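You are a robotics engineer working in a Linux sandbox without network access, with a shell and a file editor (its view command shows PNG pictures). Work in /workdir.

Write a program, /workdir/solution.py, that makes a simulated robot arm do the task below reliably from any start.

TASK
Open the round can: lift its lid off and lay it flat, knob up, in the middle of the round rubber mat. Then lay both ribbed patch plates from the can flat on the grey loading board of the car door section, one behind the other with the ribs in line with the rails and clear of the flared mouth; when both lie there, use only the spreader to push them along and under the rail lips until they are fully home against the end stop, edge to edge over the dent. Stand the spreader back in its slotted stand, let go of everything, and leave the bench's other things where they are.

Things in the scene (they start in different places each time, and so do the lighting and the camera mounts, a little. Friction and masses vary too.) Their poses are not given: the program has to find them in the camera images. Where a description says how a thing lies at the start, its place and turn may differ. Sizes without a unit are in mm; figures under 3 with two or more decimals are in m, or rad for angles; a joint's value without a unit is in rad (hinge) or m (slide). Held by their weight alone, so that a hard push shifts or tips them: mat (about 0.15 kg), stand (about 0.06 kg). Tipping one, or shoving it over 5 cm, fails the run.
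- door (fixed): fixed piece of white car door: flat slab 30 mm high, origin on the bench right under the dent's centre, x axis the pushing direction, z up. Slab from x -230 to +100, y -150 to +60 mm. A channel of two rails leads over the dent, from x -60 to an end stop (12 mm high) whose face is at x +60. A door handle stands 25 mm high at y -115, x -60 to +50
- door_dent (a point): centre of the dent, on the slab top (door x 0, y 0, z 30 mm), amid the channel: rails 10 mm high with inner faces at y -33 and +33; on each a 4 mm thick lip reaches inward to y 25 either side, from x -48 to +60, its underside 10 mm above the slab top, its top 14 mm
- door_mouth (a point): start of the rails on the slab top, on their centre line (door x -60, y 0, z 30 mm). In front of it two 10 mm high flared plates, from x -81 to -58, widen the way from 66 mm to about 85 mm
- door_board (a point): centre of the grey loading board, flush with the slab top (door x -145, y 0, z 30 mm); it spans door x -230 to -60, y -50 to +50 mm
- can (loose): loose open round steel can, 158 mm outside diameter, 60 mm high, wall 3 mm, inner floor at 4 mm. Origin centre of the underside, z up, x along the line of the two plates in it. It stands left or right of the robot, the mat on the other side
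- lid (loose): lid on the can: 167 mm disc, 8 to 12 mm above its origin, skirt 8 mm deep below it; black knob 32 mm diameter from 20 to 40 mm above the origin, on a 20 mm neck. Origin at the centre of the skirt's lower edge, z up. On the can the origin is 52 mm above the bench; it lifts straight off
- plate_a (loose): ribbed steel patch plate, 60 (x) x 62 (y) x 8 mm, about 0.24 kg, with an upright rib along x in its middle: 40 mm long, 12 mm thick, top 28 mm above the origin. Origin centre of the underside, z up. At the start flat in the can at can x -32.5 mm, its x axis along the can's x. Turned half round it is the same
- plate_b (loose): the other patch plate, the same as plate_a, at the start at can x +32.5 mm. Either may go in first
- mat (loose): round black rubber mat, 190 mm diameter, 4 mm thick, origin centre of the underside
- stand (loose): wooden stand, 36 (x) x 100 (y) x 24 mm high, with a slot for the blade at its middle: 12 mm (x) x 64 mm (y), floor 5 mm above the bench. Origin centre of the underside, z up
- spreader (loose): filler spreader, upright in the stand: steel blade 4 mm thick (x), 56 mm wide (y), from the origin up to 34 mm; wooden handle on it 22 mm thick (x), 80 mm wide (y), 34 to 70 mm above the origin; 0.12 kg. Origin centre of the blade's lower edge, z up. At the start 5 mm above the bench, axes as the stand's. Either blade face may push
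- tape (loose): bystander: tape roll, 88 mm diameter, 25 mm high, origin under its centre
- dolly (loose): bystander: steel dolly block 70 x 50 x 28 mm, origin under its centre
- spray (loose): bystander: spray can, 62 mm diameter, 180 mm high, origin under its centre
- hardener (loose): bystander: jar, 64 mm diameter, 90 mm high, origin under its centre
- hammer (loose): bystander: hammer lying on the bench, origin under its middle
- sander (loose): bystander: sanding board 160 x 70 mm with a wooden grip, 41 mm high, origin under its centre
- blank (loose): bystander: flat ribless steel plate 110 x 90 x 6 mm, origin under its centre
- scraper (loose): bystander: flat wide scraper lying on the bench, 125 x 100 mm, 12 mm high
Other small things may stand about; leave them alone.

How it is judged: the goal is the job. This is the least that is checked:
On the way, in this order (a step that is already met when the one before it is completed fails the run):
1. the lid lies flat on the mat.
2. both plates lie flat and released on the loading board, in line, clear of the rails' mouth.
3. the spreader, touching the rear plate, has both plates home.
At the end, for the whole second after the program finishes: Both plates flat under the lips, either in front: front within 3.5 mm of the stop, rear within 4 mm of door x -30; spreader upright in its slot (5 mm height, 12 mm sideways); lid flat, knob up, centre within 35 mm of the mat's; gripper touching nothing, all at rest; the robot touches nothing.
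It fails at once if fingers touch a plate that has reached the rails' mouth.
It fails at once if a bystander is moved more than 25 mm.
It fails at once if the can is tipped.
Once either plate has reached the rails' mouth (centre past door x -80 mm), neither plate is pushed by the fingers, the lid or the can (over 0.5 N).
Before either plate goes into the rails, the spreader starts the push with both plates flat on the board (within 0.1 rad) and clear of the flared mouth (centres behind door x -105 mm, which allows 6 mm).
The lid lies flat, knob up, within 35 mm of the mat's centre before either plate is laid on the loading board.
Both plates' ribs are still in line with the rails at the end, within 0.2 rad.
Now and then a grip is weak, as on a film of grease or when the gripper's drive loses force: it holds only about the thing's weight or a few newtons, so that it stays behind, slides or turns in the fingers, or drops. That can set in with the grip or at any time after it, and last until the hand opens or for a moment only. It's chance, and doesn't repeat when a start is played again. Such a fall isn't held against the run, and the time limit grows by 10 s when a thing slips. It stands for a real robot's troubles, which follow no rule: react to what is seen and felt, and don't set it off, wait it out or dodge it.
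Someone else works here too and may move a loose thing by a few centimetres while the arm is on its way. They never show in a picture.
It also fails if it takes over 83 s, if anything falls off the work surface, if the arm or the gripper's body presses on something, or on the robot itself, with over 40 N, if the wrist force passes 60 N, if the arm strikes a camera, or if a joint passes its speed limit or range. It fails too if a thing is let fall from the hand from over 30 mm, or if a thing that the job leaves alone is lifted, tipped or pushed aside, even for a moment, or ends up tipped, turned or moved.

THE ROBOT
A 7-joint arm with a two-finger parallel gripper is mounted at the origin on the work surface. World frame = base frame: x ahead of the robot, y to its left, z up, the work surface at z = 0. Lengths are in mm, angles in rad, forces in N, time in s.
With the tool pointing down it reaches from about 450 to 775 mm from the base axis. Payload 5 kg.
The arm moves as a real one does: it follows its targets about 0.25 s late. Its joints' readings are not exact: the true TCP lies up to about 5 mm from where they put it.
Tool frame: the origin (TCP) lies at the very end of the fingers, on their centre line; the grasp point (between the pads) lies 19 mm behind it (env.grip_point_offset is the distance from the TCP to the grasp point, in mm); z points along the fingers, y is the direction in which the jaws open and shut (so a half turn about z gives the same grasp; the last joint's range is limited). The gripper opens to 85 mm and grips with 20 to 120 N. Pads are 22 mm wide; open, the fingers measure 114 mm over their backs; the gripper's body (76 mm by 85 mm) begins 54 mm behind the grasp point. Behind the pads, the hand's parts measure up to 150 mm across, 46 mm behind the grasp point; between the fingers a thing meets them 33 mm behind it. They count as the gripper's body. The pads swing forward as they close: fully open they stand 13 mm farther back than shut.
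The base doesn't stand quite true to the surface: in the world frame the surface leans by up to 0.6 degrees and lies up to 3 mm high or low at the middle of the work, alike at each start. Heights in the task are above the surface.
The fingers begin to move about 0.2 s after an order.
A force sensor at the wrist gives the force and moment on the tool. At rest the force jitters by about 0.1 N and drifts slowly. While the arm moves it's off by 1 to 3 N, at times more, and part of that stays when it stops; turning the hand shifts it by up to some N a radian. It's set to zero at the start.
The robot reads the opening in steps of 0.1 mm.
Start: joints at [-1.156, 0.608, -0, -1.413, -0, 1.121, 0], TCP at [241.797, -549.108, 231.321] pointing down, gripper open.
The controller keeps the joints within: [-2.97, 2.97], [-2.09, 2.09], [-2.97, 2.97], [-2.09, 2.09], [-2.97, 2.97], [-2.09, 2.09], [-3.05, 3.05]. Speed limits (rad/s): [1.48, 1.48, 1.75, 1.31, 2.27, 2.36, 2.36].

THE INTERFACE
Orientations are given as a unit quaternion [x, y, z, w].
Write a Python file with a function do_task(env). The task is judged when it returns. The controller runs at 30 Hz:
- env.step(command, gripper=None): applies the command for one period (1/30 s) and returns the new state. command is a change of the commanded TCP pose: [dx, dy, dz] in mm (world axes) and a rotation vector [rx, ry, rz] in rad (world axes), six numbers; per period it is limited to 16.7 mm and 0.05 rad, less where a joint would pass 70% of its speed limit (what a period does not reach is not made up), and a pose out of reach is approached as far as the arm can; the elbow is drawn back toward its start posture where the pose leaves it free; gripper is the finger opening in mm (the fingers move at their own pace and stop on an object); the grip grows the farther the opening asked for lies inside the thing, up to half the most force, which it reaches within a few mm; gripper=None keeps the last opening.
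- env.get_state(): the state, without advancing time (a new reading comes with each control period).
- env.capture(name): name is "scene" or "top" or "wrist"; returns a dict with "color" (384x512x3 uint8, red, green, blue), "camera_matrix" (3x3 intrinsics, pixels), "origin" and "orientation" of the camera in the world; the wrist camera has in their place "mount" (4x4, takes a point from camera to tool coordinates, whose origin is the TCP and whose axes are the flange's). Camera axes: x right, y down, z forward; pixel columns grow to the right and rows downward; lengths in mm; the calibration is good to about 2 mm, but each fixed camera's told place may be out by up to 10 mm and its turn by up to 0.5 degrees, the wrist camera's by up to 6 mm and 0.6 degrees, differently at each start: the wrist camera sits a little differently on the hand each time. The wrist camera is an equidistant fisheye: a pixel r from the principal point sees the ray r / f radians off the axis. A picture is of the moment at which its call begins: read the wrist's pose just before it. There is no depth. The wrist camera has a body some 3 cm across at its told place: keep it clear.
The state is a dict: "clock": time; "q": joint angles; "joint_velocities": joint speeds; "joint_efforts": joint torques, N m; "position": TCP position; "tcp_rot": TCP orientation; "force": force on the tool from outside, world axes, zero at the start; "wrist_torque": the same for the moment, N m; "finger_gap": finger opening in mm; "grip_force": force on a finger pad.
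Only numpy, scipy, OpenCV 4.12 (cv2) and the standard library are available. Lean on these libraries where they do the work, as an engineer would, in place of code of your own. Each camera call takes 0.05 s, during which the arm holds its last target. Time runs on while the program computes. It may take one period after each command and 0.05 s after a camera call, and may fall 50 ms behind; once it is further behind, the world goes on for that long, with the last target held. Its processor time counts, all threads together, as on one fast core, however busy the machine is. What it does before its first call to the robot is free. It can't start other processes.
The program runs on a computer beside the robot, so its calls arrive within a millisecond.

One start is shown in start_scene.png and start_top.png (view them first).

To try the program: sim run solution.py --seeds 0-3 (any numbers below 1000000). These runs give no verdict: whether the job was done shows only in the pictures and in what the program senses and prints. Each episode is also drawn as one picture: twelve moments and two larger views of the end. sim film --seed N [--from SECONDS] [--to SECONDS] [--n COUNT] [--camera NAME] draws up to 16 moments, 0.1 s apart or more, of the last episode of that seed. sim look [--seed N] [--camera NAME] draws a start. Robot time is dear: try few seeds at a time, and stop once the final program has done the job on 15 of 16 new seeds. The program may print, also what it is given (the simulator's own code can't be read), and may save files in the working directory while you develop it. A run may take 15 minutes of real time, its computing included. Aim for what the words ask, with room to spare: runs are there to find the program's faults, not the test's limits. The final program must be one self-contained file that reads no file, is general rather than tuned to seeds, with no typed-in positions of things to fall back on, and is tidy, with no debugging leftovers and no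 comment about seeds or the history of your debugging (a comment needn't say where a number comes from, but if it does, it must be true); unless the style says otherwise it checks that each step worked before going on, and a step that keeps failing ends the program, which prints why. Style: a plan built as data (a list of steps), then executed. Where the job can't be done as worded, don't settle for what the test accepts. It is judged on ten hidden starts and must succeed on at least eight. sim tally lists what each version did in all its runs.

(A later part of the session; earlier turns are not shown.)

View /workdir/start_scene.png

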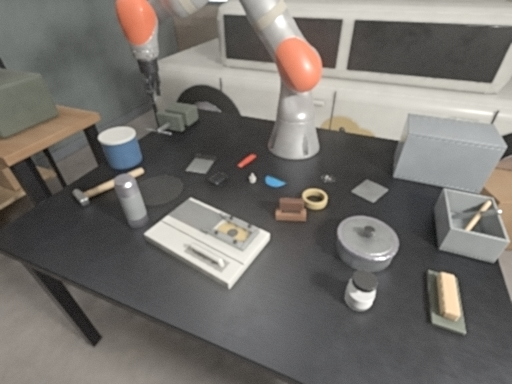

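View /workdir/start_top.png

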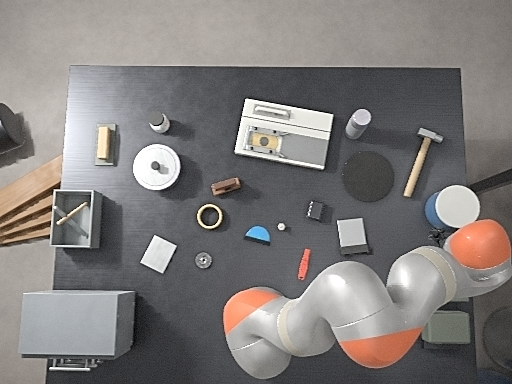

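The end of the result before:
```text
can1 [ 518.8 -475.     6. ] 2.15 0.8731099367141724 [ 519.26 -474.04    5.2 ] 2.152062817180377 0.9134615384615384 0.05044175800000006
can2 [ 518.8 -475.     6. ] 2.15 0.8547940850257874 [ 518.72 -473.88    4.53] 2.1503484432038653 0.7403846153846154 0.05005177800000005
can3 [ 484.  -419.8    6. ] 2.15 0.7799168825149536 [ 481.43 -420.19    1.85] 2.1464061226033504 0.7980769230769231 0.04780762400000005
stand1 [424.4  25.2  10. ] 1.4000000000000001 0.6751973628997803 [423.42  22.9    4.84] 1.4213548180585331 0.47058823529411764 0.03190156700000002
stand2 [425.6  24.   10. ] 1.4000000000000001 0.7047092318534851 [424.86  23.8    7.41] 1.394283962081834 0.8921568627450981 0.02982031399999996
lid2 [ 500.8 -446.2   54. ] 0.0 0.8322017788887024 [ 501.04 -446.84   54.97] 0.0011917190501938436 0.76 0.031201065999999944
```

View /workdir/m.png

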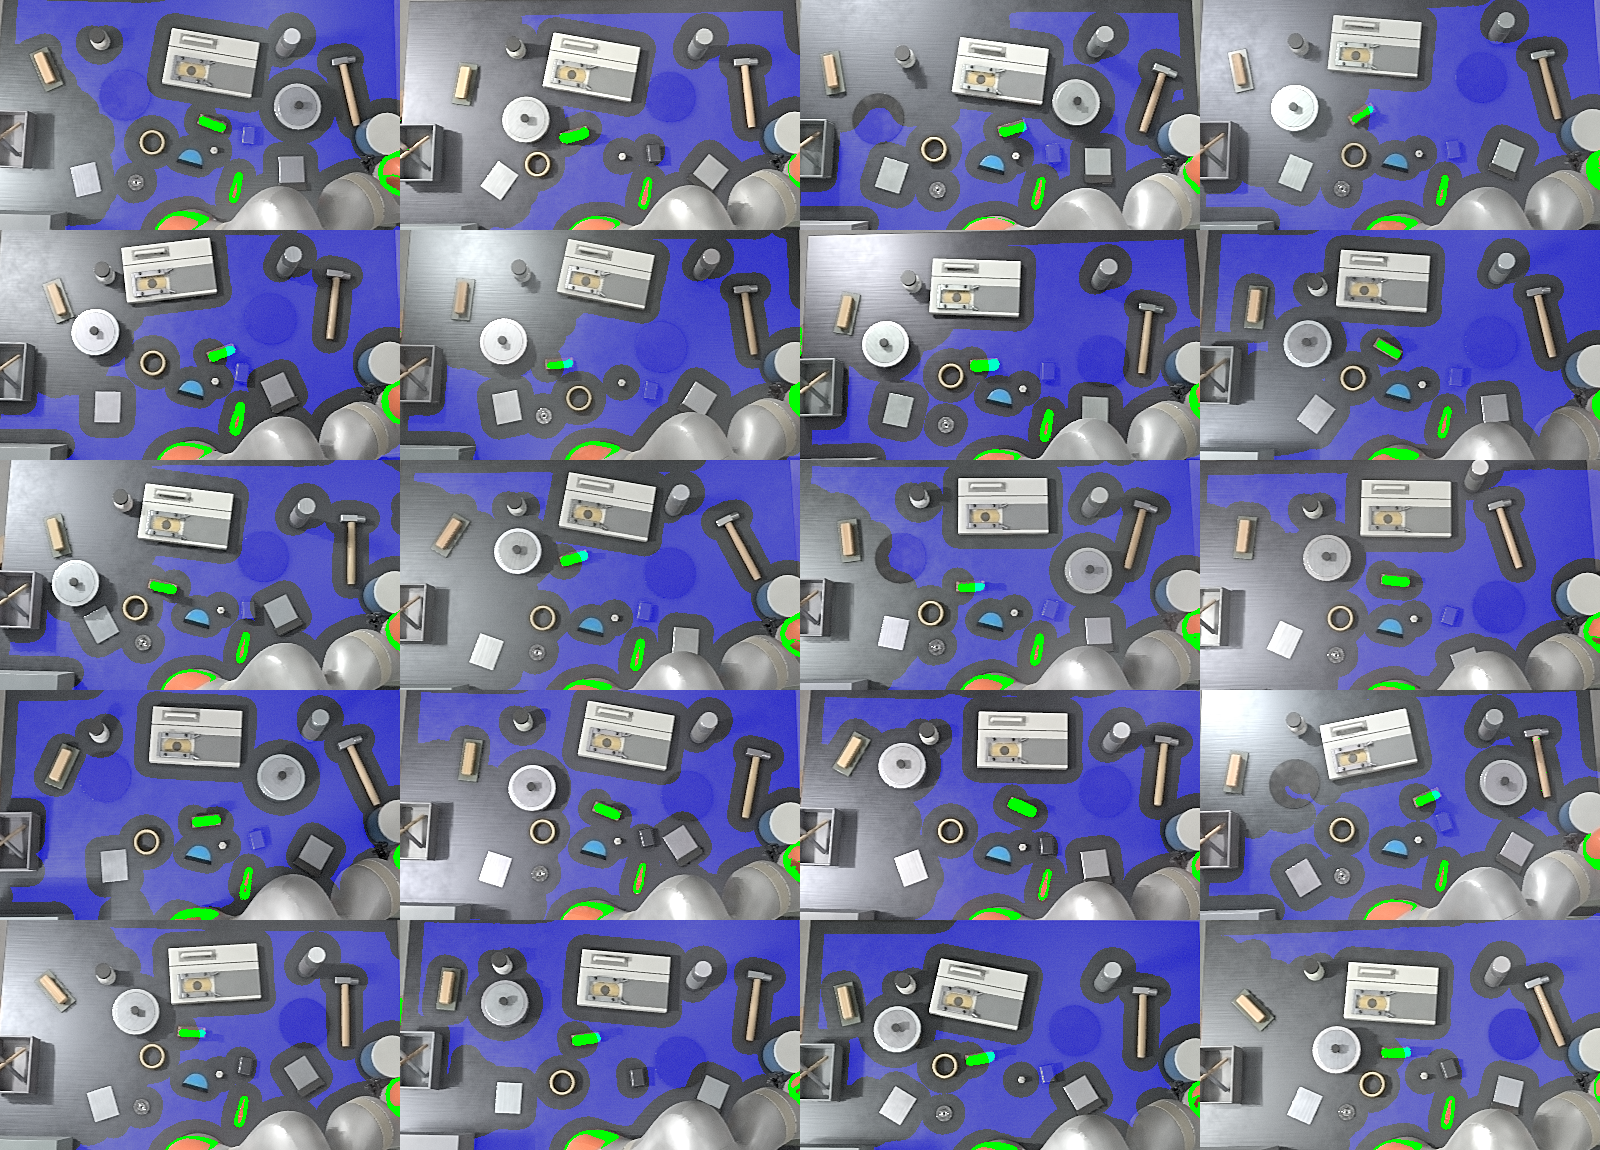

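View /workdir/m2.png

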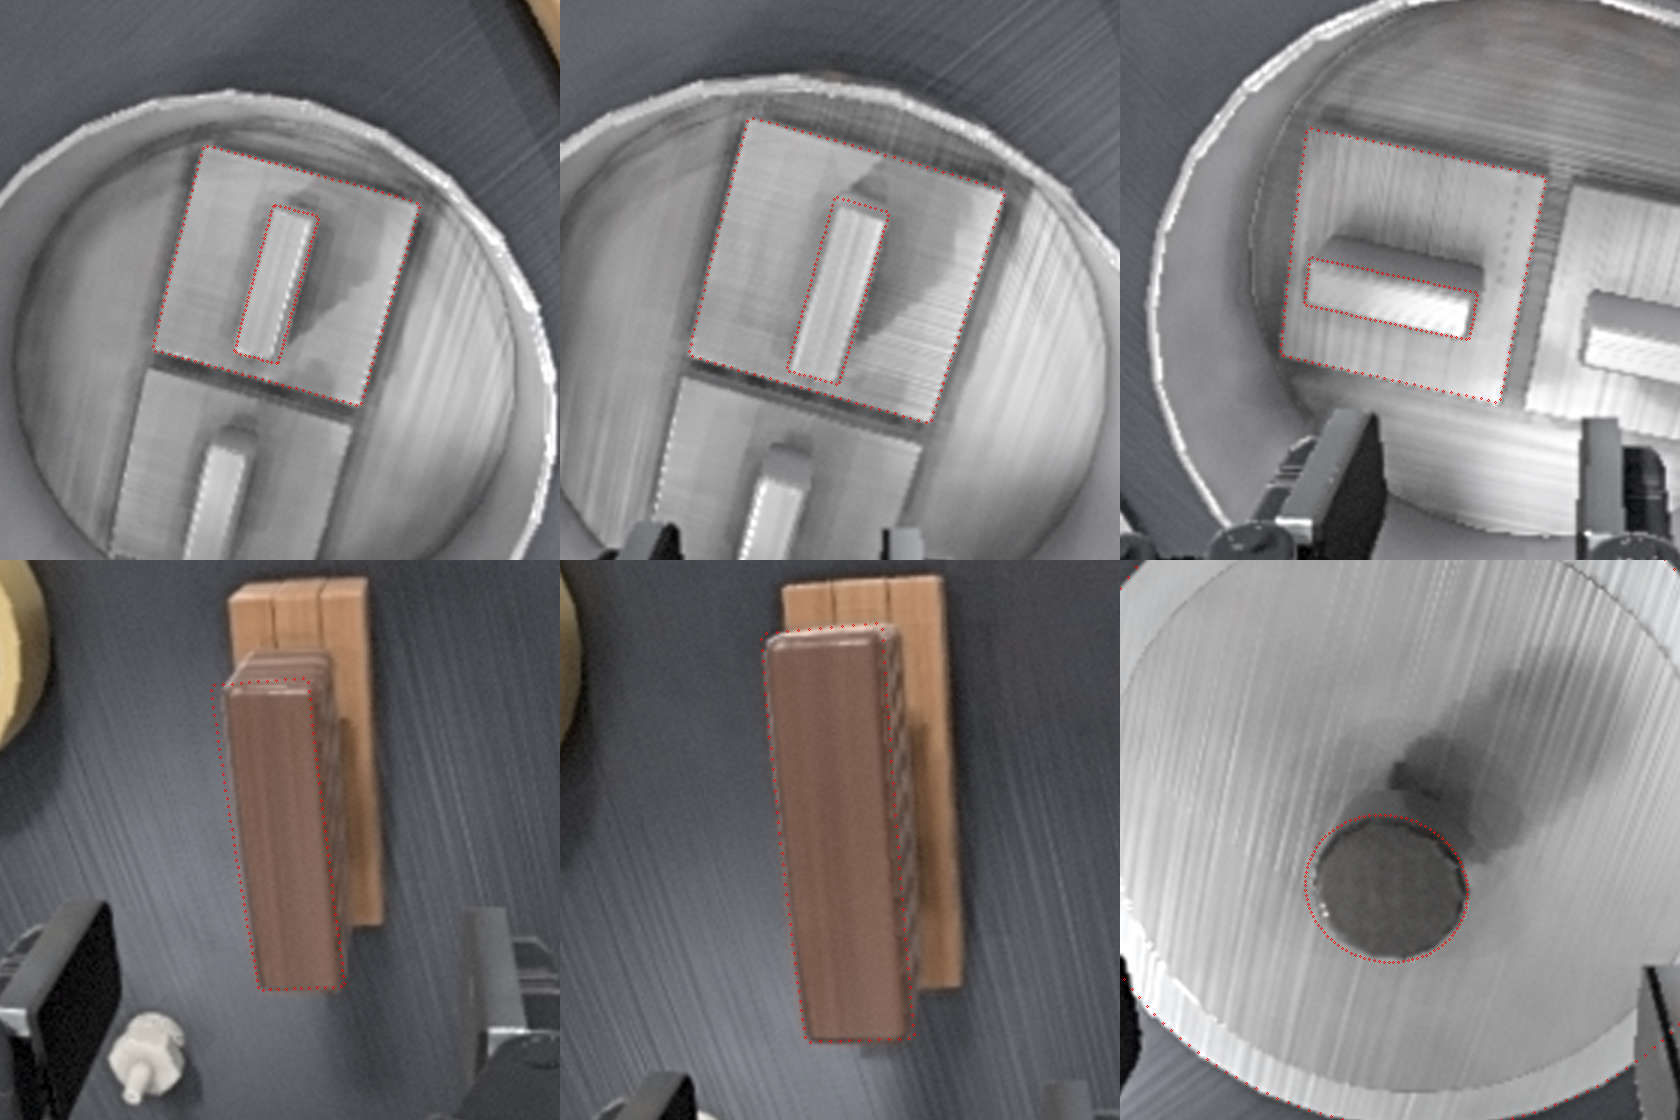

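```bash
cd /workdir; cat > solution.py <<'E'
"""Patch a car door: open the can, load two plates, push them home with the spreader.

The top camera says roughly where things are. The wrist camera, whose mount is first
calibrated against the door, measures each thing again just before it is handled.
Lengths are in mm. Poses are 4x4 matrices. "Hand" is the tool frame turned z up, and
every gripped thing's frame has x along the pads and y across the jaws.
"""
from dataclasses import dataclass
from typing import Callable

import cv2
import numpy as np
from scipy import fft
from scipy.optimize import least_squares
from scipy.spatial.transform import Rotation

cv2.setNumThreads(1)


class StepFailed(Exception):
    """A step did not do what it should."""


# ---------------------------------------------------------------- poses

FLIP = np.diag([1.0, -1.0, -1.0, 1.0])  # between tool frame and hand frame


def pose(xyz=(0, 0, 0), yaw=0.0):
    c, s = np.cos(yaw), np.sin(yaw)
    return np.array([[c, -s, 0, xyz[0]], [s, c, 0, xyz[1]], [0, 0, 1, xyz[2]], [0, 0, 0, 1.0]])


def pose_of(xyz, rotation):
    m = pose(xyz)
    m[:3, :3] = rotation.as_matrix()
    return m


def nudged(m, twist):
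    """m moved by a shift and a rotation vector, both in its own axes."""
    return m @ pose_of(twist[:3], Rotation.from_rotvec(twist[3:]))


def raised(m, height):
    return pose((0, 0, height)) @ m


def at_height(m, z):
    return raised(m, z - m[2, 3])


def relative(frame, m):
    return np.linalg.solve(frame, m)


def apply(m, points):
    return np.asarray(points, float) @ m[:3, :3].T + m[:3, 3]


def distance(a, b):
    """Horizontal distance between two poses."""
    return np.linalg.norm(a[:2, 3] - b[:2, 3])


def yaw_of(m):
    return np.arctan2(m[1, 0], m[0, 0])


def tilt_of(m):
    return np.arccos(min(m[2, 2], 1.0))


def bearing(m):
    return np.arctan2(m[1, 3], m[0, 3])


def wrap(angle, period=2 * np.pi):
    return (angle + period / 2) % period - period / 2


def facing(m, yaw):
    """m, or m turned half round, whichever points nearer to `yaw`."""
    return m if np.cos(yaw_of(m) - yaw) >= 0 else m @ pose(yaw=np.pi)


# ---------------------------------------------------------------- outlines and things

def line(a, b, step=3.0):
    """Rows of (point, direction) along a straight edge."""
    a, b = np.array(a, float), np.array(b, float)
    length = np.linalg.norm(b - a)
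    n = max(2, round(length / step))
    u = (np.arange(n)[:, None] + 0.5) / n
    return np.hstack([a + u * (b - a), np.tile((b - a) / length, (n, 1))])


def rectangle(x0, x1, y0, y1, z, step=3.0):
    c = [(x0, y0, z), (x1, y0, z), (x1, y1, z), (x0, y1, z)]
    return np.vstack([line(c[i], c[(i + 1) % 4], step) for i in range(4)])


def circle(radius, z, step=3.0):
    a = np.linspace(0, 2 * np.pi, round(2 * np.pi * radius / step), endpoint=False)
    c, s = np.cos(a), np.sin(a)
    return np.column_stack([radius * c, radius * s, 0 * a + z, -s, c, 0 * a])


def box(xs, ys, zs):
    return np.array([(x, y, z) for x in xs for y in ys for z in zs], float)


def silhouette(corners, rounding, eye):
    """Outline, seen from `eye`, of a box with rounded edges."""
    middle = corners.mean(0)
    half = corners.max(0) - middle - rounding
    rows = []
    for along in range(3):
        i, j = (along + 1) % 3, (along + 2) % 3
        for si, sj in ((1, 1), (1, -1), (-1, 1), (-1, -1)):
            out = np.zeros(3)
            out[[i, j]] = si, sj
            centre, direction = middle + out * half, np.eye(3)[along]
            side = np.cross(eye - centre, direction)
            side *= np.sign(side @ out) / np.linalg.norm(side)
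            if (side * out >= 0).all():
                centre = centre + rounding * side
                rows.append(line(centre - direction * half, centre + direction * half, 1.5))
    return np.vstack(rows)


@dataclass(frozen=True)
class Kind:
    """What is known of a thing's shape, and how it is gripped."""
    name: str
    outline: np.ndarray   # level edges, for the search
    solids: tuple = ()    # convex parts, which hide what is behind them
    rounding: float = 0   # if set, the fit uses the silhouette of the first solid
    is_round: bool = False
    width: float = 0      # between the pads
    opening: float = 0    # of the jaws on the way in and out
    grip_z: float = 0     # of the TCP above the thing's origin


DOOR = Kind("door", np.vstack([
    rectangle(-229.6, 99.6, -149.6, 59.6, 30, 6), circle(17.5, 30),
    line((-228, -50, 30), (-88, -50, 30)), line((-228, 50, 30), (-88, 50, 30)),
    line((-60, -25, 30), (-60, 25, 30), 1.5)]))
CAN = Kind("can", circle(77.5, 60), is_round=True)
MAT = Kind("mat", circle(95, 4), is_round=True)
STAND = Kind("stand", np.vstack([rectangle(-50, 50, -18, 18, 24, 2), rectangle(-32, 32, -6, 6, 24, 4)]),
             (box((-50, 50), (-18, 18), (0, 24)),), rounding=1.5)
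LID = Kind("lid", np.vstack([circle(83.2, 12), circle(15.5, 39.5, 1.5)]),
           (np.vstack([circle(84, 0, 20), circle(84, 12, 20)])[:, :3],),
           is_round=True, width=32, opening=64, grip_z=20)
PLATE = Kind("plate", np.vstack([rectangle(-29.8, 29.8, -30.8, 30.8, 8, 2),
                                 rectangle(-19.5, 19.5, -5.5, 5.5, 27.5, 1.5)]),
             (box((-30, 30), (-31, 31), (0, 8)), box((-20, 20), (-6, 6), (8, 28))),
             width=12, opening=36, grip_z=12.5)
SPREADER = Kind("spreader", rectangle(-39.5, 39.5, -10.5, 10.5, 69, 2),
                (box((-40, 40), (-11, 11), (34, 70)), box((-28, 28), (-2, 2), (0, 34))),
                rounding=3, width=22, opening=52, grip_z=43)

SLAB_TOP = 30
LID_ON_CAN, CAN_FLOOR, MAT_TOP, SLOT_FLOOR, STAND_TOP = 52, 4, 4, 5, 24
FRONT, REAR = -118, -185   # door x at which the plates are laid
HOME = (30, -30)           # door x of the plates when they are home


# ---------------------------------------------------------------- vision

class View:
    """One picture with the pose of its camera."""

    def __init__(self, shot, hand, mount):
        self.rgb, self.hand = shot["color"], hand
        k = np.asarray(shot["camera_matrix"])
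        self.focal, self.centre = np.array([k[0, 0], k[1, 1]]), k[:2, 2]
        self.fisheye = "mount" in shot
        if self.fisheye:
            self.camera = hand @ mount
        else:
            self.camera = pose_of(shot["origin"], Rotation.from_quat(shot["orientation"]))
        mix = np.float32([[0.30, 0.59, 0.11], [1.5, -1.5, 0], [0, 1.5, -1.5]])
        self.channels = cv2.GaussianBlur(cv2.transform(np.float32(self.rgb), mix), (0, 0), 0.7)
        self.clear = np.zeros(self.rgb.shape[:2], np.uint8)
        self.clear[3:-3, 3:-3] = 1

    def project(self, points, camera=None):
        camera = self.camera if camera is None else camera
        q = (points - camera[:3, 3]) @ camera[:3, :3]
        if self.fisheye:
            r = np.hypot(q[..., 0], q[..., 1]) + 1e-9
            scale = np.arctan2(r, q[..., 2]) / r
        else:
            scale = 1 / q[..., 2]
        return q[..., :2] * scale[..., None] * self.focal + self.centre

    def hide(self, where, solids):
        """Ignore the pixels that these convex solids cover."""
        for solid in solids:
            hull = cv2.convexHull(np.int32(np.rint(self.project(apply(where, solid)))))
            cv2.fillConvexPoly(self.clear, hull, 0)
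            cv2.polylines(self.clear, [hull], True, 0, 7)

    def sample(self, pixels):
        return cv2.remap(self.channels, np.float32(pixels), None, cv2.INTER_LINEAR,
                         borderMode=cv2.BORDER_REPLICATE)

    def sees(self, pixels, mask=None):
        mask = self.clear if mask is None else mask
        grid = np.float32(pixels).reshape(len(pixels), -1, 2)
        return cv2.remap(mask, grid, None, cv2.INTER_NEAREST).reshape(pixels.shape[:-1]) > 0


def search(view, outline, centre, reach, yaws, cell, contrast=4.0, allowed=None):
    """Best level pose of an outline within `reach` of `centre`, and its score (0 to 1).

    Each level of the outline is correlated with the edge directions of the picture as
    projected onto that level. `allowed` takes world points and says which may be the origin.
    """
    size = np.linalg.norm(outline[:, :2], axis=1).max()
    n = fft.next_fast_len(int(2 * (reach + size) / cell) + 4)
    axis = (np.arange(n) - n // 2) * cell
    gx, gy = np.meshgrid(axis, axis, indexing="ij")
    grid = np.stack([gx, gy, 0 * gx], -1) + centre
    levels = []
    for z in np.unique(outline[:, 2]):
        pixels = view.project(grid + (0, 0, z))
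        flat = view.sample(pixels)
        dx, dy = (cv2.Sobel(flat, cv2.CV_32F, *order, scale=0.125) for order in ((0, 1), (1, 0)))
        xx, yy, xy = ((a * b).sum(-1) for a, b in ((dx, dx), (dy, dy), (dx, dy)))
        field = (yy - xx - 2j * xy) / (xx + yy + contrast ** 2) * view.sees(pixels)
        levels.append((fft.fft2(field), outline[outline[:, 2] == z]))
    barred = np.hypot(gx, gy) > reach
    if allowed:
        barred |= ~allowed(grid)
    best = (pose(centre), -1.0)
    for yaw in yaws:
        turn, spectrum = np.exp(1j * yaw), 0
        for field, edges in levels:
            at = (edges[:, 0] + 1j * edges[:, 1]) * turn / cell
            stamp = np.zeros((n, n), np.complex64)
            np.add.at(stamp, (np.rint(at.real).astype(int), np.rint(at.imag).astype(int)),
                      ((edges[:, 3] + 1j * edges[:, 4]) * turn) ** 2)
            spectrum = spectrum + field * fft.fft2(stamp).conj()
        score = fft.ifft2(spectrum).real / len(outline)
        score[barred] = -1
        i = np.unravel_index(score.argmax(), score.shape)
        if score[i] > best[1]:
            best = (pose(grid[i], yaw), float(score[i]))
    return best


def match_edges(view, camera, kind, where, reach):
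    """Pair a thing's outline with the picture's edges up to `reach` pixels away.

    Returns the paired points, their pixels and normals, and how many points were in view.
    """
    outline = kind.outline
    if kind.rounding:
        outline = silhouette(kind.solids[0], kind.rounding, relative(where, camera)[:3, 3])
    points = outline[:, :3]
    at = view.project(apply(where, points), camera)
    along = view.project(apply(where, points + outline[:, 3:]), camera) - at
    along /= np.linalg.norm(along, axis=1, keepdims=True) + 1e-9
    normal = along[:, ::-1] * (1, -1)
    offsets = np.arange(-reach - 1, reach + 1.1, 0.5)
    across = at[:, None] + offsets[:, None] * normal[:, None]
    profile = sum(view.sample(across + k * along[:, None]) for k in (-1.5, 0, 1.5)) / 3
    slope = np.linalg.norm(profile[:, 2:] - profile[:, :-2], axis=2)
    left, mid, right, offsets = slope[:, :-2], slope[:, 1:-1], slope[:, 2:], offsets[2:-2]
    merit = np.sqrt(mid) * np.exp(-0.5 * (offsets / reach) ** 2)
    merit *= (mid >= left) & (mid > right) & (mid > 2.0)
    peak = np.arange(len(at)), merit.argmax(1)
    bend = np.minimum(left[peak] - 2 * mid[peak] + right[peak], -1e-6)
    shift = offsets[peak[1]] + 0.25 * (left[peak] - right[peak]) / bend
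    visible = view.sees(at)
    ok = visible & (merit[peak] > 0)
    return points[ok], (at + shift[:, None] * normal)[ok], normal[ok], visible.sum()


def adjust(views, kind, model, spread, reaches):
    """Robust fit of parameters, expected within `spread` of zero, to the edges in the views.

    model(parameters) gives the thing's pose and each view's camera pose. Returns the
    parameters and the share of the visible outline that ends up on an edge.
    """
    spread = np.array(spread, float)
    x = np.zeros(len(spread))
    for reach in reaches:
        where, cameras = model(x * spread)
        matches = [match_edges(v, c, kind, where, reach) for v, c in zip(views, cameras)]

        def misses(x):
            where, cameras = model(x * spread)
            return np.concatenate([((v.project(apply(where, points), c) - pixels) * normal).sum(1)
                                   for v, c, (points, pixels, normal, _) in zip(views, cameras, matches)])

        # Neighbouring edge points err together, so the prior is repeated to keep its weight.
        repeats = 1 + len(matches[0][0]) // 12
        x = least_squares(lambda x: np.r_[misses(x), np.tile(0.5 * x, repeats)], x,
                          loss="soft_l1", f_scale=0.5, max_nfev=6).x
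    return x * spread, (np.abs(misses(x)) < 1.2).sum() / max(sum(m[3] for m in matches), 30)


def fit(view, kind, guess, spread, reaches=(4, 2)):
    twist, support = adjust([view], kind, lambda t: (nudged(guess, t), [view.camera]), spread, reaches)
    return nudged(guess, twist), support


def locate(view, kind, guess, reach, turn=0.0, z_spread=2.0, allowed=None):
    """Pose of a level thing within `reach` and `turn` of `guess`, or None if it is not seen."""
    yaws = yaw_of(guess) + (np.zeros(1) if kind.is_round else np.arange(-turn, turn + 0.01, 0.05))
    cell, contrast = (2.0, 2.0) if kind is MAT else (1.3, 4.0)
    rough, score = search(view, kind.outline, guess[:3, 3], reach, yaws, cell, contrast, allowed)
    found, support = fit(view, kind, rough, (3, 3, z_spread, 1e-4, 1e-4, 1e-4 if kind.is_round else 0.05))
    return found if score > (0.12 if kind is MAT else 0.35) and support > 0.45 else None


# ---------------------------------------------------------------- arm

RATE = 30
LEVEL_SPEED, UPRIGHT_SPEED, TURN_SPEED = 380, 220, 1.35
CREEP_SPEED = 6   # contact is so stiff that meeting a surface much faster overloads the wrist
CONTACT_FORCE = 3.0


class Dropped(StepFailed):
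    """The held thing has left the fingers."""


class Arm:
    """Motion, gripper and cameras. Targets are hand poses."""

    def __init__(self, env):
        self.env = env
        self.state = env.get_state()
        self.target = self.coordinates(self.hand)
        self.mount = FLIP @ np.asarray(env.capture("wrist")["mount"])
        self.opening = None
        self.held = None       # the kind of thing in the fingers
        self.in_hand = None    # and its pose in the hand frame

    @property
    def hand(self):
        return pose_of(self.state["position"], Rotation.from_quat(self.state["tcp_rot"])) @ FLIP

    @property
    def force(self):
        return np.asarray(self.state["force"])

    @staticmethod
    def coordinates(hand):
        """x, y, z, yaw, pitch, roll, with the yaw that keeps the last joint in its range."""
        yaw, pitch, roll = Rotation.from_matrix(hand[:3, :3]).as_euler("ZYX")
        return np.r_[hand[:3, 3], bearing(hand) + wrap(yaw - bearing(hand)), pitch, roll]

    def tick(self, target=None):
        """One control period."""
        target = self.target if target is None else target
        turn = Rotation.from_euler("ZYX", target[3:]) * Rotation.from_euler("ZYX", self.target[3:]).inv()
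        self.state = self.env.step(np.r_[target[:3] - self.target[:3], turn.as_rotvec()], self.opening)
        self.target = target
        if self.held and self.state["finger_gap"] < self.held.width - 7:
            raise Dropped(f"the {self.held.name} slipped out of the fingers")

    def wait(self, seconds):
        for _ in range(round(seconds * RATE)):
            self.tick()

    def move(self, *hands, within=1.0, pace=1.0):
        """Go through the poses with rounded corners, and wait until `within` mm of the last."""
        path = [self.target]
        for hand in hands:
            start, end = path[-1], self.coordinates(hand)
            d = end - start
            swing = wrap(bearing(hand) - np.arctan2(start[1], start[0]))
            seconds = max(np.hypot(np.hypot(d[0], d[1]) / LEVEL_SPEED, d[2] / UPRIGHT_SPEED),
                          max(np.linalg.norm(d[3:]), abs(d[3] - swing)) / TURN_SPEED) / pace
            path.extend(np.linspace(start, end, int(seconds * RATE) + 2)[1:])
            path.extend([end] * 2)
        window = np.hanning(11)[1:-1]
        steps = np.apply_along_axis(np.convolve, 0, np.diff(path[:-2], axis=0), window / window.sum())
        for target in path[0] + np.cumsum(steps, axis=0):
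            self.tick(target)
        if within:
            self.settle(within)

    def settle(self, within):
        """Wait for the arm, and make up what the controller's speed limit has cut from a move."""
        goal, last, idle = self.target, self.coordinates(self.hand), 0
        weights = np.array([1, 1, 1, 100, 100, 100])
        for _ in range(3 * RATE):
            now = self.coordinates(self.hand)
            now[3] = goal[3] + wrap(now[3] - goal[3])
            if np.linalg.norm((goal - now) * weights) < within:
                return
            idle = idle + 1 if np.linalg.norm((now - last) * weights) < 0.04 else 0
            last = now
            if idle > 3:
                self.target, idle = now, 0
                for target in np.linspace(now, goal, 3 + int(np.linalg.norm((goal - now) * weights) / 4)):
                    self.tick(target)
            self.tick()
        raise StepFailed("the arm cannot reach the pose")

    def press(self, direction, length, speed=CREEP_SPEED, limit=CONTACT_FORCE, rest=None):
        """Go straight until the force against the move passes `limit`; True if it did.

        The arm is then left where it met that force, not pressing."""
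        rest = self.force if rest is None else rest
        direction = np.asarray(direction, float)
        start, n = self.target, int(length / speed * RATE) + 1
        for i in range(1, n + 9):
            self.tick(start + np.r_[direction * length * min(i / n, 1), 0, 0, 0])
            if (rest - self.force) @ direction > limit:
                lead = (self.target[:3] - self.hand[:3, 3]) @ direction
                stop = self.target - np.r_[direction * (lead + 0.2), 0, 0, 0]
                for _ in range(3):   # aim behind the stop for a moment, to brake
                    self.tick(stop - np.r_[direction * min(lead, 8), 0, 0, 0])
                self.tick(stop)
                self.wait(0.1)
                return True
        return False

    def close(self, kind, where):
        """Grip the thing that lies at `where`."""
        self.opening = 0
        for _ in range(int(1.2 * RATE)):
            self.tick()
            if self.state["grip_force"] > 40 or self.state["finger_gap"] < kind.width - 7:
                break
        self.wait(0.1)
        if abs(self.state["finger_gap"] - kind.width) > 5:
            self.open(kind.opening)
            raise StepFailed(f"the fingers did not close on the {kind.name}")
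        self.held, self.in_hand = kind, relative(self.hand, where)

    def open(self, opening):
        self.held, self.opening = None, opening
        for _ in range(RATE):
            self.tick()
            if self.state["finger_gap"] > opening - 6:
                break

    def look(self, camera="wrist", hide_held=True):
        self.state = self.env.get_state()
        view = View(self.env.capture(camera), self.hand, self.mount)
        if view.fisheye:
            half = self.state["finger_gap"] / 2
            tip = 14 * (half / 42.5) ** 2.5   # the pads draw back as they open
            for side in (-1, 1):
                view.hide(view.hand, (
                    box((-12, 12), (side * half, side * (half + 15)), (tip, tip + 40)),
                    box((-20, 20), (side * half, side * (half + 45)), (tip + 38, 100)),
                    box((-38, 38), (0, side * 45), (75, 120))))
            if self.held and hide_held:
                view.hide(view.hand @ self.in_hand, self.held.solids)
        return view


# ---------------------------------------------------------------- the job

DOWN = (0, 0, -1)
TRAVEL_Z = 140       # TCP height at which the hand, with the lid or spreader, clears the low things
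CARRY_RADIUS = 600   # of the way across the bench, short of the tall things at its far side
WORK_RING = (380, 820)


class Job:
    """The actions and checks of the plan, and what they know about the scene."""

    def __init__(self, env):
        self.arm = Arm(env)
        self.door = self.can = self.lid = self.mat = self.stand = self.spreader = None
        self.laid = {}      # door x of a place on the board -> pose of the plate there
        self.astray = {}    # name of a thing -> where it was lost

    # -- helpers

    def bench_z(self, m):
        """Height of the bench under a pose, from the door's plane."""
        return self.door[2, 3] - self.door[:2, 2] @ (m[:2, 3] - self.door[:2, 3]) / self.door[2, 2]

    def on_door(self, x, y=0.0, height=0.0, yaw=0.0):
        """Level pose at a height above the slab top, given in door coordinates."""
        return pose(apply(self.door, (x, y, SLAB_TOP + height)), yaw_of(self.door) + yaw)

    def travel(self, *hands, height=TRAVEL_Z, within=1.5):
        """Straight up to `height`, across at that height or more, then down to the last pose."""
        here = self.arm.hand
        way = [at_height(m, max(height, m[2, 3])) for m in hands]
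        if here[2, 3] < height - 25:
            way.insert(0, at_height(here, height))
        if hands[-1][2, 3] < height:
            way.append(hands[-1])
        self.arm.move(*way, within=within)

    @staticmethod
    def view_of(m, z, back=45):
        """Hand pose at height z from which the wrist camera looks down on m."""
        return at_height(pose(m[:3, 3], yaw_of(m)) @ pose((-back, 0, 0)), z)

    @staticmethod
    def outward(m):
        return pose(m[:3, 3], bearing(m))

    @staticmethod
    def across(a, b):
        """Waypoint between two places on either side of the bench."""
        return pose(yaw=(bearing(a) + bearing(b)) / 2) @ pose((CARRY_RADIUS, 0, 0))

    def need(self, kind, guess, reach, turn=0.0, view=None, **options):
        found = locate(view or self.arm.look(), kind, guess, reach, turn, **options)
        if found is None:
            raise StepFailed(f"the {kind.name} is not to be seen")
        return found

    def pick(self, kind, where, hover_z, height=TRAVEL_Z, z_spread=1.0):
        """Hover over a thing until it is seen to be right under the fingers, then grip it."""
        arm = self.arm
        arm.opening = kind.opening
        for _ in range(4):
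            grip = where @ pose((0, 0, kind.grip_z))
            self.travel(at_height(grip, hover_z), height=min(height, hover_z))
            before, where = where, self.need(kind, where, 45, 0.2, z_spread=z_spread)
            if distance(before, where) < 6:
                break
        else:
            raise StepFailed(f"the {kind.name} keeps moving")
        grip = where @ pose((0, 0, kind.grip_z))
        arm.move(at_height(grip, hover_z - 10), grip, within=0.7)
        arm.close(kind, where)
        return where

    def feel_for_slip(self):
        """Measure how the held thing sits in the fingers; returns the margin to set it down with."""
        arm = self.arm
        view = arm.look(hide_held=False)
        sideways, roll = (3, 0.05) if arm.held is LID else (0.7, 0.005)
        found, support = fit(view, arm.held, view.hand @ arm.in_hand, (4, sideways, 4, roll, 0.05, 0.01), (8, 4, 2))
        found = relative(view.hand, found)
        if support < 0.45:
            return 14
        change = relative(arm.in_hand, found)
        if np.linalg.norm(change[:3, 3]) < 3.5 and tilt_of(change) < 0.06:
            return 3.5
        arm.in_hand = found
        return 7

    def set_down(self, place, margin):
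        """Lower the held thing onto `place` until the wrist feels it land, and let go."""
        arm = self.arm
        hand = place @ np.linalg.inv(arm.in_hand)
        arm.move(raised(hand, margin + 12), raised(hand, margin), within=0.6)
        arm.press(DOWN, margin + 6)
        arm.open(arm.held.opening)

    # -- finding the way

    def survey(self):
        view = self.arm.look("top")
        colours = cv2.cvtColor(cv2.GaussianBlur(view.rgb, (0, 0), 1.5), cv2.COLOR_RGB2HSV)
        wood = cv2.dilate(cv2.inRange(colours, (5, 55, 40), (13, 150, 210)), np.ones((3, 3), np.uint8))
        grey = view.channels[..., 0]
        dark = np.uint8(cv2.blur(grey, (25, 25)) < cv2.blur(grey, (71, 71)) + 3)

        def find(name, outline, centre, reach, yaws, cell, contrast, least, mask=view.clear, z=0):
            def allowed(grid):
                radius = np.hypot(grid[..., 0], grid[..., 1])
                return ((radius > WORK_RING[0]) & (radius < WORK_RING[1])
                        & view.sees(view.project(grid + (0, 0, z)), mask))
            found, score = search(view, outline, centre, reach, yaws, cell, contrast, allowed)
            if score < least:
                raise StepFailed(f"the top camera does not see the {name}")
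            return found

        middle = np.mean(WORK_RING)
        self.door = find("door", DOOR.outline, (middle, 0, 0), 320, np.arange(0, 2 * np.pi, 0.05), 5, 15, 0.45)
        self.lid = find("lid", LID.outline, (middle - 150, 0, LID_ON_CAN), 580, [0], 3, 10, 0.5)
        side = -np.sign(self.lid[1, 3])
        self.mat = find("mat", MAT.outline, (middle - 120, side * 380, 0), 290, [0], 3, 2, 0.2, dark)
        both = np.vstack([STAND.outline, SPREADER.outline + (0, 0, SLOT_FLOOR, 0, 0, 0)])
        self.stand = find("stand", both, (middle - 100, 0, 0), 300, np.arange(0, np.pi, 0.1), 3, 10, 0.2, wood, 45)

    def calibrate(self):
        """Fit the wrist camera's mount and the door's pose to three views and one touch."""
        arm, from_top = self.arm, self.door
        first = self.on_door(-150, -20, 85, -np.pi)
        arm.move(at_height(self.on_door(-260, 60, yaw=-np.pi), arm.hand[2, 3]), first, within=1.5)
        views = [arm.look()]
        self.door, score = search(views[0], DOOR.outline, self.door[:3, 3], 50,
                                  yaw_of(self.door) + np.arange(-0.06, 0.061, 0.02), 2)
        arm.opening = 0
        for hand in (self.on_door(-60, 0, 65, -np.pi / 2), self.on_door(-190, 0, 22, -np.pi / 2)):
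            arm.move(hand, within=0.8)
            views.append(arm.look())
        door, mount = self.door, arm.mount

        def unpack(x):
            return nudged(door, x[:6]), pose((x[6], x[7], 0)) @ nudged(mount, np.r_[0, 0, 0, x[8:]])

        def model(x):
            where, fitted = unpack(x)
            return where, [view.hand @ fitted for view in views]

        x, support = adjust(views, DOOR, model, (8, 8, 8, .01, .01, .02, 4, 4, .007, .007, .007), (16, 8, 4, 2))
        if support < 0.55:
            raise StepFailed("the wrist camera's views of the door do not agree")
        self.door, fitted = unpack(x)
        board = self.on_door(-190, 0, 0, -np.pi / 2)
        arm.move(raised(board, 7.5), within=0.6)
        if not arm.press(DOWN, 16):
            raise StepFailed("the fingers did not find the door")
        offset = arm.target[2] - board[2, 3]
        self.door, arm.mount = raised(self.door, offset), raised(fitted, offset)

        shift = pose(np.r_[(self.on_door(-65, -45)[:2, 3] - apply(from_top, (-65, -45, SLAB_TOP))[:2]), 0])
        self.lid, self.mat, self.stand = (raised(shift @ m, self.bench_z(m)) for m in (self.lid, self.mat, self.stand))

    # -- the lid

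    def take_lid(self):
        arm = self.arm
        arm.opening = LID.opening
        self.lid = self.outward(self.lid)
        self.travel(self.view_of(self.lid, self.lid[2, 3] + 80, 20), within=3)
        self.lid = self.need(LID, self.lid, 70, z_spread=4)
        self.lid = self.pick(LID, self.lid, self.lid[2, 3] + 55, z_spread=3)
        if self.can is None:
            self.can = raised(self.lid, -LID_ON_CAN)

    def lay_lid(self):
        arm = self.arm
        mat = self.outward(self.mat)
        way = [self.across(arm.hand, mat)] if distance(arm.hand, mat) > 350 else []
        self.travel(*way, self.view_of(mat, TRAVEL_Z, 55))
        self.mat = self.need(MAT, mat, 60, z_spread=1.5)
        margin = self.feel_for_slip() + 2
        place = raised(self.mat, MAT_TOP)
        arm.move(at_height(place, 90), within=0)
        self.set_down(place, margin)
        self.lid = place

    def lid_is_on_mat(self):
        self.travel(self.view_of(self.lid, 120, 20), height=100, within=4)
        view = self.arm.look()
        self.lid = self.need(LID, self.lid, 50, view=view, z_spread=3)
        view.hide(self.lid, LID.solids)
        mat = locate(view, MAT, self.mat, 50, z_spread=1)
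        if mat is not None:
            self.mat = mat
        if distance(self.lid, self.mat) > 18:
            raise StepFailed("the lid is off the middle of the mat")

    # -- the plates

    def take_plate(self, x):
        arm = self.arm
        arm.opening = PLATE.opening
        can = self.outward(self.can)
        way = [self.across(arm.hand, can)] if distance(arm.hand, can) > 500 else []
        self.travel(*way, self.view_of(can, can[2, 3] + 115, 25), height=115, within=3)
        view = arm.look()
        self.can = self.need(CAN, can, 60, view=view, z_spread=0.2)
        plate = self.need(PLATE, raised(self.can, CAN_FLOOR), 48, np.pi / 2, view=view, z_spread=0.5)
        inward = self.can[:2, 3] - plate[:2, 3]
        # With the camera over the can, it is clear of whatever stands beside the can.
        plate = facing(plate, np.arctan2(inward[1], inward[0]))
        self.pick(PLATE, plate, self.can[2, 3] + 78, z_spread=0.5)

    def lay_plate(self, x):
        arm = self.arm
        place = self.on_door(x)
        place = facing(place, arm.target[3] - bearing(arm.hand) + bearing(place))
        way = []
        if relative(self.door, arm.hand)[0, 3] > -60:   # round the rails, not over them
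            way.append(pose(self.on_door(-90, 100)[:3, 3], yaw_of(place)))
        self.travel(*way, raised(place, 55), height=118)
        self.set_down(place, self.feel_for_slip())
        self.laid[x] = place

    def plate_is_laid(self, x):
        self.arm.move(raised(self.laid[x], 50), self.view_of(self.laid[x], self.laid[x][2, 3] + 75, 25), within=4)
        self.laid[x] = self.need(PLATE, self.laid[x], 30, 0.4, z_spread=0.5)
        self.check_place(x)

    def check_place(self, x):
        error = relative(self.on_door(x), self.laid[x])
        if abs(error[0, 3]) > 5 or abs(error[1, 3]) > 4 or abs(wrap(yaw_of(error), np.pi)) > 0.07:
            raise StepFailed("a plate is out of line on the board")

    # -- the spreader

    def take_spreader(self):
        arm = self.arm
        arm.opening = SPREADER.opening
        stand = facing(self.stand, arm.target[3])
        self.travel(self.view_of(stand, 135), height=120, within=3)
        spreader = self.need(SPREADER, raised(stand, SLOT_FLOOR), 65, 0.4)
        self.spreader = self.pick(SPREADER, spreader, spreader[2, 3] + 90, z_spread=2)
        self.stand = raised(self.spreader, -SLOT_FLOOR)

    def push(self):
        arm = self.arm
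        start = REAR - 30 - 10
        blade = self.on_door(start, yaw=-np.pi / 2)
        self.travel(raised(blade, 85), height=125)
        margin = self.feel_for_slip()
        view = arm.look()
        for x in (FRONT, REAR):
            self.laid[x] = self.need(PLATE, self.laid[x], 30, 0.4, view=view, z_spread=0.5)
            self.check_place(x)
        hand = blade @ np.linalg.inv(arm.in_hand)
        arm.move(raised(hand, margin + 1), within=0.6)
        if not arm.press(DOWN, margin + 8):
            raise StepFailed("the blade did not find the board")
        offset = arm.target[2] - hand[2, 3]
        arm.in_hand = raised(arm.in_hand, -offset)
        arm.move(raised(hand, offset + 3), within=1.0)
        rest, along = arm.force, self.door[:3, 0]
        end = HOME[1] - 30 - 2
        arm.press(along, end - 6 - start, 40, 14, rest)
        arm.press(along, 12, 10, 14, rest)
        arm.move(pose(-6 * along) @ arm.hand, within=0)

    def plates_are_home(self):
        self.travel(self.on_door(-50, 0, 90, -np.pi / 2), height=110, within=3)
        view = self.arm.look()
        for x in HOME:
            found = self.need(PLATE, self.on_door(x), 15, 0.05, view=view, z_spread=0.3)
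            if abs(relative(self.door, found)[0, 3] - x) > 2.5:
                raise StepFailed("the plates are not home")

    def stow_spreader(self):
        arm = self.arm
        self.travel(self.view_of(self.stand, 125, 80), height=125, within=0.8)
        self.stand = self.need(STAND, self.stand, 55, 0.4, z_spread=1)
        margin = self.feel_for_slip()
        hand = raised(self.stand, SLOT_FLOOR) @ np.linalg.inv(arm.in_hand)
        depth = STAND_TOP - SLOT_FLOOR
        arm.move(raised(hand, depth + 25), raised(hand, depth + margin), within=0.5)
        if arm.press(DOWN, margin + 3):
            raise StepFailed("the blade missed the slot")
        self.set_down(raised(self.stand, SLOT_FLOOR), margin)

    def spreader_is_stowed(self):
        arm = self.arm
        arm.move(raised(arm.hand, 55), self.view_of(self.stand, 135), within=2)
        self.spreader = self.need(SPREADER, raised(self.stand, SLOT_FLOOR), 20, 0.2)
        if distance(self.spreader, self.stand) > 9:
            raise StepFailed("the spreader is not upright in its stand")


# ---------------------------------------------------------------- the plan

@dataclass(frozen=True)
class Step:
    name: str
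    actions: tuple[Callable, ...]
    args: tuple = ()


PLAN = [
    Step("survey the bench", (Job.survey,)),
    Step("calibrate on the door", (Job.calibrate,)),
    Step("lay the lid on the mat", (Job.take_lid, Job.lay_lid, Job.lid_is_on_mat)),
    Step("load the front plate", (Job.take_plate, Job.lay_plate, Job.plate_is_laid), (FRONT,)),
    Step("load the rear plate", (Job.take_plate, Job.lay_plate, Job.plate_is_laid), (REAR,)),
    Step("push the plates home", (Job.take_spreader, Job.push, Job.plates_are_home)),
    Step("stand the spreader back", (Job.stow_spreader, Job.spreader_is_stowed)),
]


def do_task(env):
    job = Job(env)
    for step in PLAN:
        for action in step.actions:
            try:
                action(job, *step.args)
            except StepFailed as why:
                print(f"stopped at '{step.name}': {why}")
                return
E
cat > hooks.py <<'E'

# ---- development hooks
import pickle as _pk
np.set_printoptions(precision=2,suppress=True,linewidth=160)
_D=dict(log=[],fits=[],caps=[],ev=[]);_clock=[0]
def _p(*a):
    s=' '.join(str(x) for x in a);_D['ev'].append('%5.1f %s'%(_clock[0],s))
class _Env:
    def __init__(s,e): s.e=e
    def __getattr__(s,k): return getattr(s.e,k)
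    def step(s,c,g=None):
        r=s.e.step(c,g);_D['log'].append((np.array(c),g,r));_clock[0]=r['clock'];return r
    def capture(s,n):
        st=s.e.get_state();c=s.e.capture(n);_D['caps'].append((n,st,c));return c
def _e(m): return '%s %s'%(m[:3,3].round(1),np.degrees(Rotation.from_matrix(m[:3,:3]).as_euler('xyz')).round(1))
_search,_adjust=search,adjust
def search(*a,**k):
    r=_search(*a,**k);_p('   search n=%d'%len(a[1]),_e(r[0]),'%.2f'%r[1]);return r
def adjust(views,kind,model,spread,reaches):
    x,s=_adjust(views,kind,model,spread,reaches);w,cs=model(x)
    _p('   fit',kind.name,_e(w),'sup %.2f'%s,x if len(x)>6 else 'inhand '+_e(relative(views[0].hand,w)))
    for v,c in zip(views,cs):
        o=silhouette(kind.solids[0],kind.rounding,relative(w,c)[:3,3]) if kind.rounding else kind.outline
        u=v.project(apply(w,o[:,:3]),c);_D['fits'].append((_clock[0],kind.name,s,v.rgb,u,v.sees(u),c,w))
    return x,s
def _wrap(cls,n):
    f=getattr(cls,n)
    def g(self,*a,**k):
        r=f(self,*a,**k);arm=getattr(self,'arm',self)
        _p('  ',n,'->',r if not isinstance(r,np.ndarray) else '',_e(arm.hand),'F',arm.force.round(1),'gap %.1f grip %.0f'%(arm.state['finger_gap'],arm.state['grip_force']),[x for x in a if isinstance(x,(int,float))]);return r
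    setattr(cls,n,g)
for _c,_n in ((Arm,'press'),(Arm,'close'),(Job,'feel_for_slip')): _wrap(_c,_n)
def _act(f):
    def g(*a):
        _p(f.__name__,a[1:])
        try: return f(*a)
        except StepFailed as e: _p('!!',e);raise
    return g
import dataclasses as _dc
PLAN=[_dc.replace(s,actions=tuple(_act(f) for f in s.actions)) for s in PLAN]
_do=do_task
def do_task(env):
    try:_do(_Env(env))
    finally:
        _p('end');tag='%d'%abs([c for c in _D['caps'] if c[0]=='top'][0][2]['origin'][0]*100);print('tag',tag,'t=%.1f'%_clock[0])
        _pk.dump(_D,open('/workdir/data/run_%s.pkl'%tag,'wb'));open('/workdir/data/run_%s.txt'%tag,'w').write('\n'.join(_D['ev'])+'\n')
E
cat > show.py <<'E'
import sys,pickle,cv2,numpy as np
from mont import mont
D=pickle.load(open('data/run_%s.pkl'%sys.argv[1],'rb'))
t0,t1=(float(x) for x in sys.argv[2:4]) if len(sys.argv)>3 else (0,999)
F=[f for f in D['fits'] if t0<=f[0]<=t1 and (len(sys.argv)<5 or f[1] in sys.argv[4])]
sc=1 if len(F)>9 else 1.25 if len(F)>4 else 1.8
ims=[]
for t,n,s,rgb,u,ok,*_ in F:
    im=cv2.resize(rgb,None,fx=sc,fy=sc,interpolation=cv2.INTER_CUBIC)
    for p,o in zip((u+.5)*sc,ok): cv2.circle(im,tuple(p.astype(int)),0 if sc<1.5 else 1,(255,0,0) if o else (0,90,255))
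    ims.append(im)
mont(ims,'m.png',4 if len(F)>9 else 3 if len(F)>4 else 2,1,['%.1f %s %.2f'%f[:3] for f in F])
E
cat > go.sh <<'E'
cd /workdir; cat solution.py hooks.py > dev.py; sim run dev.py --seeds $1
E
sh go.sh 2; cat data/run_*.txt
```

```text
seed 2: ran (61.53 s, 0.26 s of it while the program computed)
  peaks (forces smoothed over 0.04 s; joint_speed as a share of its limit): {'wrist_N': 28.69, 'joint_speed': 0.55}; upsets: ['mat was moved 19 mm at 15.0 s']
  printed:
    stopped at 'push the plates home': the plate is not to be seen
    tag 17548 t=60.2
seed 2 drawn, picture: /workdir/pics/film_3_2.png
1 run
  0.0 survey ()
  0.0    search n=344 [620.  15.   0.] [ 0.   0.  80.2] 0.82
  0.0    search n=239 [ 510. -441.   52.] [0. 0. 0.] 0.86
  0.0    search n=199 [471. 239.   0.] [0. 0. 0.] 0.68
  0.0    search n=274 [434.  27.   0.] [ 0.   0.  80.2] 0.55
  0.0 calibrate ()
  2.9    search n=344 [610.  13.   0.] [ 0.   0.  80.2] 0.45
  6.0    fit door [610.7   8.7   4.1] [-0.1 -0.3 80.4] sup 0.94 [-4.1  -1.4   4.13 -0.   -0.01  0.    4.45  2.15 -0.    0.   -0.  ]
  8.3    press -> True [ 578.9 -178.8   34.4] [-0.  -0.  -9.6] F [-0.   0.2  0.2] gap 0.0 grip 0 [16]
  8.3 take_lid ()
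 10.3    search n=239 [ 500.8 -447.3   54.7] [  0.    0.  -41.8] 0.77
 10.3    fit lid [ 500.7 -447.3   54.2] [  0.    0.  -41.8] sup 0.95 inhand [ 20.6  -2.5 -81.1] [ 0.  -0.  -0.3]
 11.1    search n=239 [ 500.7 -447.3   54.2] [  0.    0.  -41.8] 0.66
 11.1    fit lid [ 500.7 -447.2   53.7] [  0.    0.  -41.8] sup 0.95 inhand [  0.9   0.1 -56.6] [ 0. -0. -0.]
 12.6    close -> None [ 500.9 -447.3   74. ] [  0.   -0.  -41.8] F [-0.4  0.5  7. ] gap 30.0 grip 59 []
 12.6 lay_lid ()
 15.7    search n=199 [481.8 222.7   6.2] [ 0.   0.  26.7] 0.48
 15.7    fit mat [480.7 221.9   6.3] [ 0.   0.  26.7] sup 0.84 inhand [  66.8  -16.6 -133.7] [-0.  -0.   0.1]
 15.7    fit lid [413.  207.6 120.1] [ 0.3  0.1 26.6] sup 0.93 inhand [ -0.1   0.4 -19.8] [ 0.3  0.1 -0. ]
 15.7    feel_for_slip -> 3.5 [413.2 207.2 140. ] [ 0.   0.  26.6] F [-0.2  0.6 -1. ] gap 30.0 grip 59 []
 19.0    press -> True [480.8 222.   29.5] [ 0.  -0.  26.7] F [-0.5  0.3 -0.5] gap 30.0 grip 59 [11.5]
 19.4 lid_is_on_mat ()
 20.5    search n=239 [480.7 221.9  10.3] [ 0.   0.  26.7] 0.86
 20.5    fit lid [480.9 221.8   9.5] [-0.  -0.  26.7] sup 0.99 inhand [  17.9   -0.1 -107.8] [0. 0. 0.]
 20.5    search n=199 [478.7 221.9   6.3] [ 0.   0.  26.7] 0.70
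 20.5    fit mat [477.2 222.3   4.2] [ 0.  -0.  26.7] sup 0.90 inhand [  14.8    2.  -113.2] [0. 0. 0.]
 20.5 take_plate (-118,)
 23.1    search n=162 [ 500.7 -448.5    1.7] [  0.    0.  -41.8] 0.72
 23.1    fit can [ 500.7 -448.3    1.8] [ -0.    0.  -41.8] sup 0.84 inhand [  26.6   -3.3 -114.9] [ 0.  -0.  -0.2]
 23.1    search n=188 [ 517.6 -474.3    5.8] [  0.    0.  -57.3] 0.91
 23.1    fit plate [ 518.4 -474.6    5.7] [  0.   -0.  -57.4] sup 0.98 inhand [  57.3  -11.2 -111. ] [  0.    0.  -15.8]
 25.9    search n=188 [ 518.4 -474.6    5.7] [  0.    0.  122.6] 0.82
 25.9    fit plate [ 518.5 -475.2    5.7] [ -0.    0.  122.4] sup 0.96 inhand [ -0.9   0.1 -74.2] [-0.   0.   0.4]
 27.5    close -> None [ 518.6 -475.3   18.4] [ -0.    0.  122.4] F [-0.9  0.1  4.4] gap 10.4 grip 62 []
 27.5 lay_plate (-118,)
 29.9    fit plate [ 590.2 -108.3   75.1] [-0.  -0.6 80.3] sup 1.00 inhand [ -0.1   0.6 -15.7] [-0.  -0.6 -0.2]
 29.9    feel_for_slip -> 3.5 [ 590.7 -108.3   90.8] [ 0.  -0.  80.5] F [-0.5  0.1 -3.2] gap 10.4 grip 61 []
 32.0    press -> True [ 590.9 -107.9   46.8] [-0.   0.  80.4] F [-0.5  0.4 -2.7] gap 10.4 grip 61 [9.5]
 32.4 plate_is_laid (-118,)
 33.3    search n=188 [ 590.9 -106.5   34.7] [ 0.   0.  80.4] 0.83
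 33.3    fit plate [ 591.4 -107.5   34.2] [-0.  -0.  80.6] sup 0.89 inhand [ 22.9  -0.2 -72.3] [ 0.  -0.   0.2]
 33.3 take_plate (-185,)
 35.5    search n=162 [ 500.7 -448.3    1.8] [  0.    0.  -41.8] 0.71
 35.5    fit can [ 500.8 -448.1    1.9] [ -0.    0.  -41.8] sup 0.85 inhand [  25.7   -2.3 -114.8] [ 0.  -0.  -0.9]
 35.5    search n=188 [ 483.9 -419.5    5.9] [  0.    0.  -57.4] 0.88
 35.5    fit plate [ 483.5 -419.5    5.9] [ -0.   -0.  -57.4] sup 0.96 inhand [  -6.1    8.  -110.9] [  0.   -0.  -16.5]
 36.4    search n=188 [ 483.5 -419.5    5.9] [  0.    0.  -57.4] 0.80
 36.4    fit plate [ 483.6 -419.2    5.7] [ -0.   -0.  -57.8] sup 0.97 inhand [ -0.4   0.5 -75.1] [ 0.  -0.  -0.8]
 38.1    close -> None [ 483.7 -419.3   18.4] [  0.   -0.  -57.8] F [-0.6  0.1  5.6] gap 10.4 grip 62 []
 38.1 lay_plate (-185,)
 40.3    fit plate [ 579.6 -177.9   79.6] [  0.   -1.1 -99.3] sup 0.97 inhand [  3.5   0.7 -10.8] [ 0.  -1.1  0.2]
 40.3    feel_for_slip -> 7 [ 579.5 -174.3   90.5] [ -0.   -0.  -99.5] F [-0.1 -0.  -1.9] gap 10.4 grip 61 []
 42.7    press -> True [ 579.6 -170.5   46.8] [ -0.    1.1 -99.8] F [-0.1 -0.3 -1.4] gap 10.4 grip 61 [13]
 43.1 plate_is_laid (-185,)
 44.0    search n=188 [ 579.8 -169.9   34.3] [  0.    0.  -99.6] 0.80
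 44.0    fit plate [ 579.6 -170.1   34.1] [ -0.    0.  -99.8] sup 0.83 inhand [ 19.   -1.  -72.1] [-0.  -0.  -0.2]
 44.0 take_spreader ()
 45.4    search n=100 [423.5  23.3  10. ] [  0.    0.  -99.8] 0.82
 45.4    fit spreader [425.3  24.2   9. ] [  -0.    0. -101.] sup 0.98 inhand [  40.    -2.  -125.8] [-0.  -0.  -1.2]
 46.3    search n=100 [420.1   4.7   9. ] [   0.    0. -101.] 0.75
 46.3    fit spreader [422.2   7.4  -1.3] [   0.    -0.  -100.5] sup 0.72 inhand [  18.3    0.2 -101.2] [0.  0.  0.5]
 47.0    search n=100 [420.9   3.5  -1.3] [   0.     0.  -100.5] 0.75
 47.0    fit spreader [422.3   5.1  -5.1] [   0.     0.  -100.1] sup 0.93 inhand [   3.5    0.5 -104.1] [0.  0.  0.4]
 48.6    close -> None [422.3   5.1  38. ] [   0.     0.  -100.1] F [-0.8 -0.3  6.3] gap 21.4 grip 58 []
 48.6 push ()
 51.2    fit spreader [ 570.3 -213.7   87.2] [  0.    5.1 -10. ] sup 0.58 inhand [ -2.   -1.6 -32.3] [-0.   5.1 -0.1]
 51.2    feel_for_slip -> 7 [ 572.5 -212.5  119.5] [ 0.   0.  -9.9] F [-0.2  0.2 -1.6] gap 21.4 grip 59 []
 51.2    search n=188 [ 591.4 -107.5   34.2] [ 0.   0.  80.6] 0.72
 51.2    fit plate [ 591.  -108.1   34.1] [-0.   0.  80.6] sup 0.82 inhand [  0.2 106.3 -85.2] [-0.   0.  90.5]
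 51.2    search n=188 [ 579.6 -170.1   34.1] [  0.    0.  -99.8] 0.47
 51.2    fit plate [ 579.6 -171.    34. ] [  0.    0.  -99.7] sup 0.85 inhand [ -0.3  42.3 -85.3] [  0.   -0.  -89.9]
 54.1    press -> True [ 572.4 -211.6   66.9] [-0.  -5.1 -9.5] F [-0.1  0.3 -1. ] gap 21.4 grip 59 [15]
 58.6    press -> True [596.  -71.4  70.4] [-0.1 -5.1 -9.5] F [-2.  -7.5 -1.6] gap 21.4 grip 60 [157, 40, 14]
 59.0    press -> True [596.1 -70.7  70.5] [-0.1 -5.1 -9.5] F [ -3.3 -15.3  -1.8] gap 21.4 grip 63 [12, 10, 14]
 59.3 plates_are_home ()
 60.2    search n=188 [614.3  23.8  35.5] [ 0.   0.  80.4] 0.27
 60.2    fit plate [613.4  21.1  35.5] [-0.  -0.  79.2] sup 0.49 inhand [ -0.1  64.4 -87.3] [ 0.5  0.  88.7]
 60.2 !! the plate is not to be seen
 60.2 end
```

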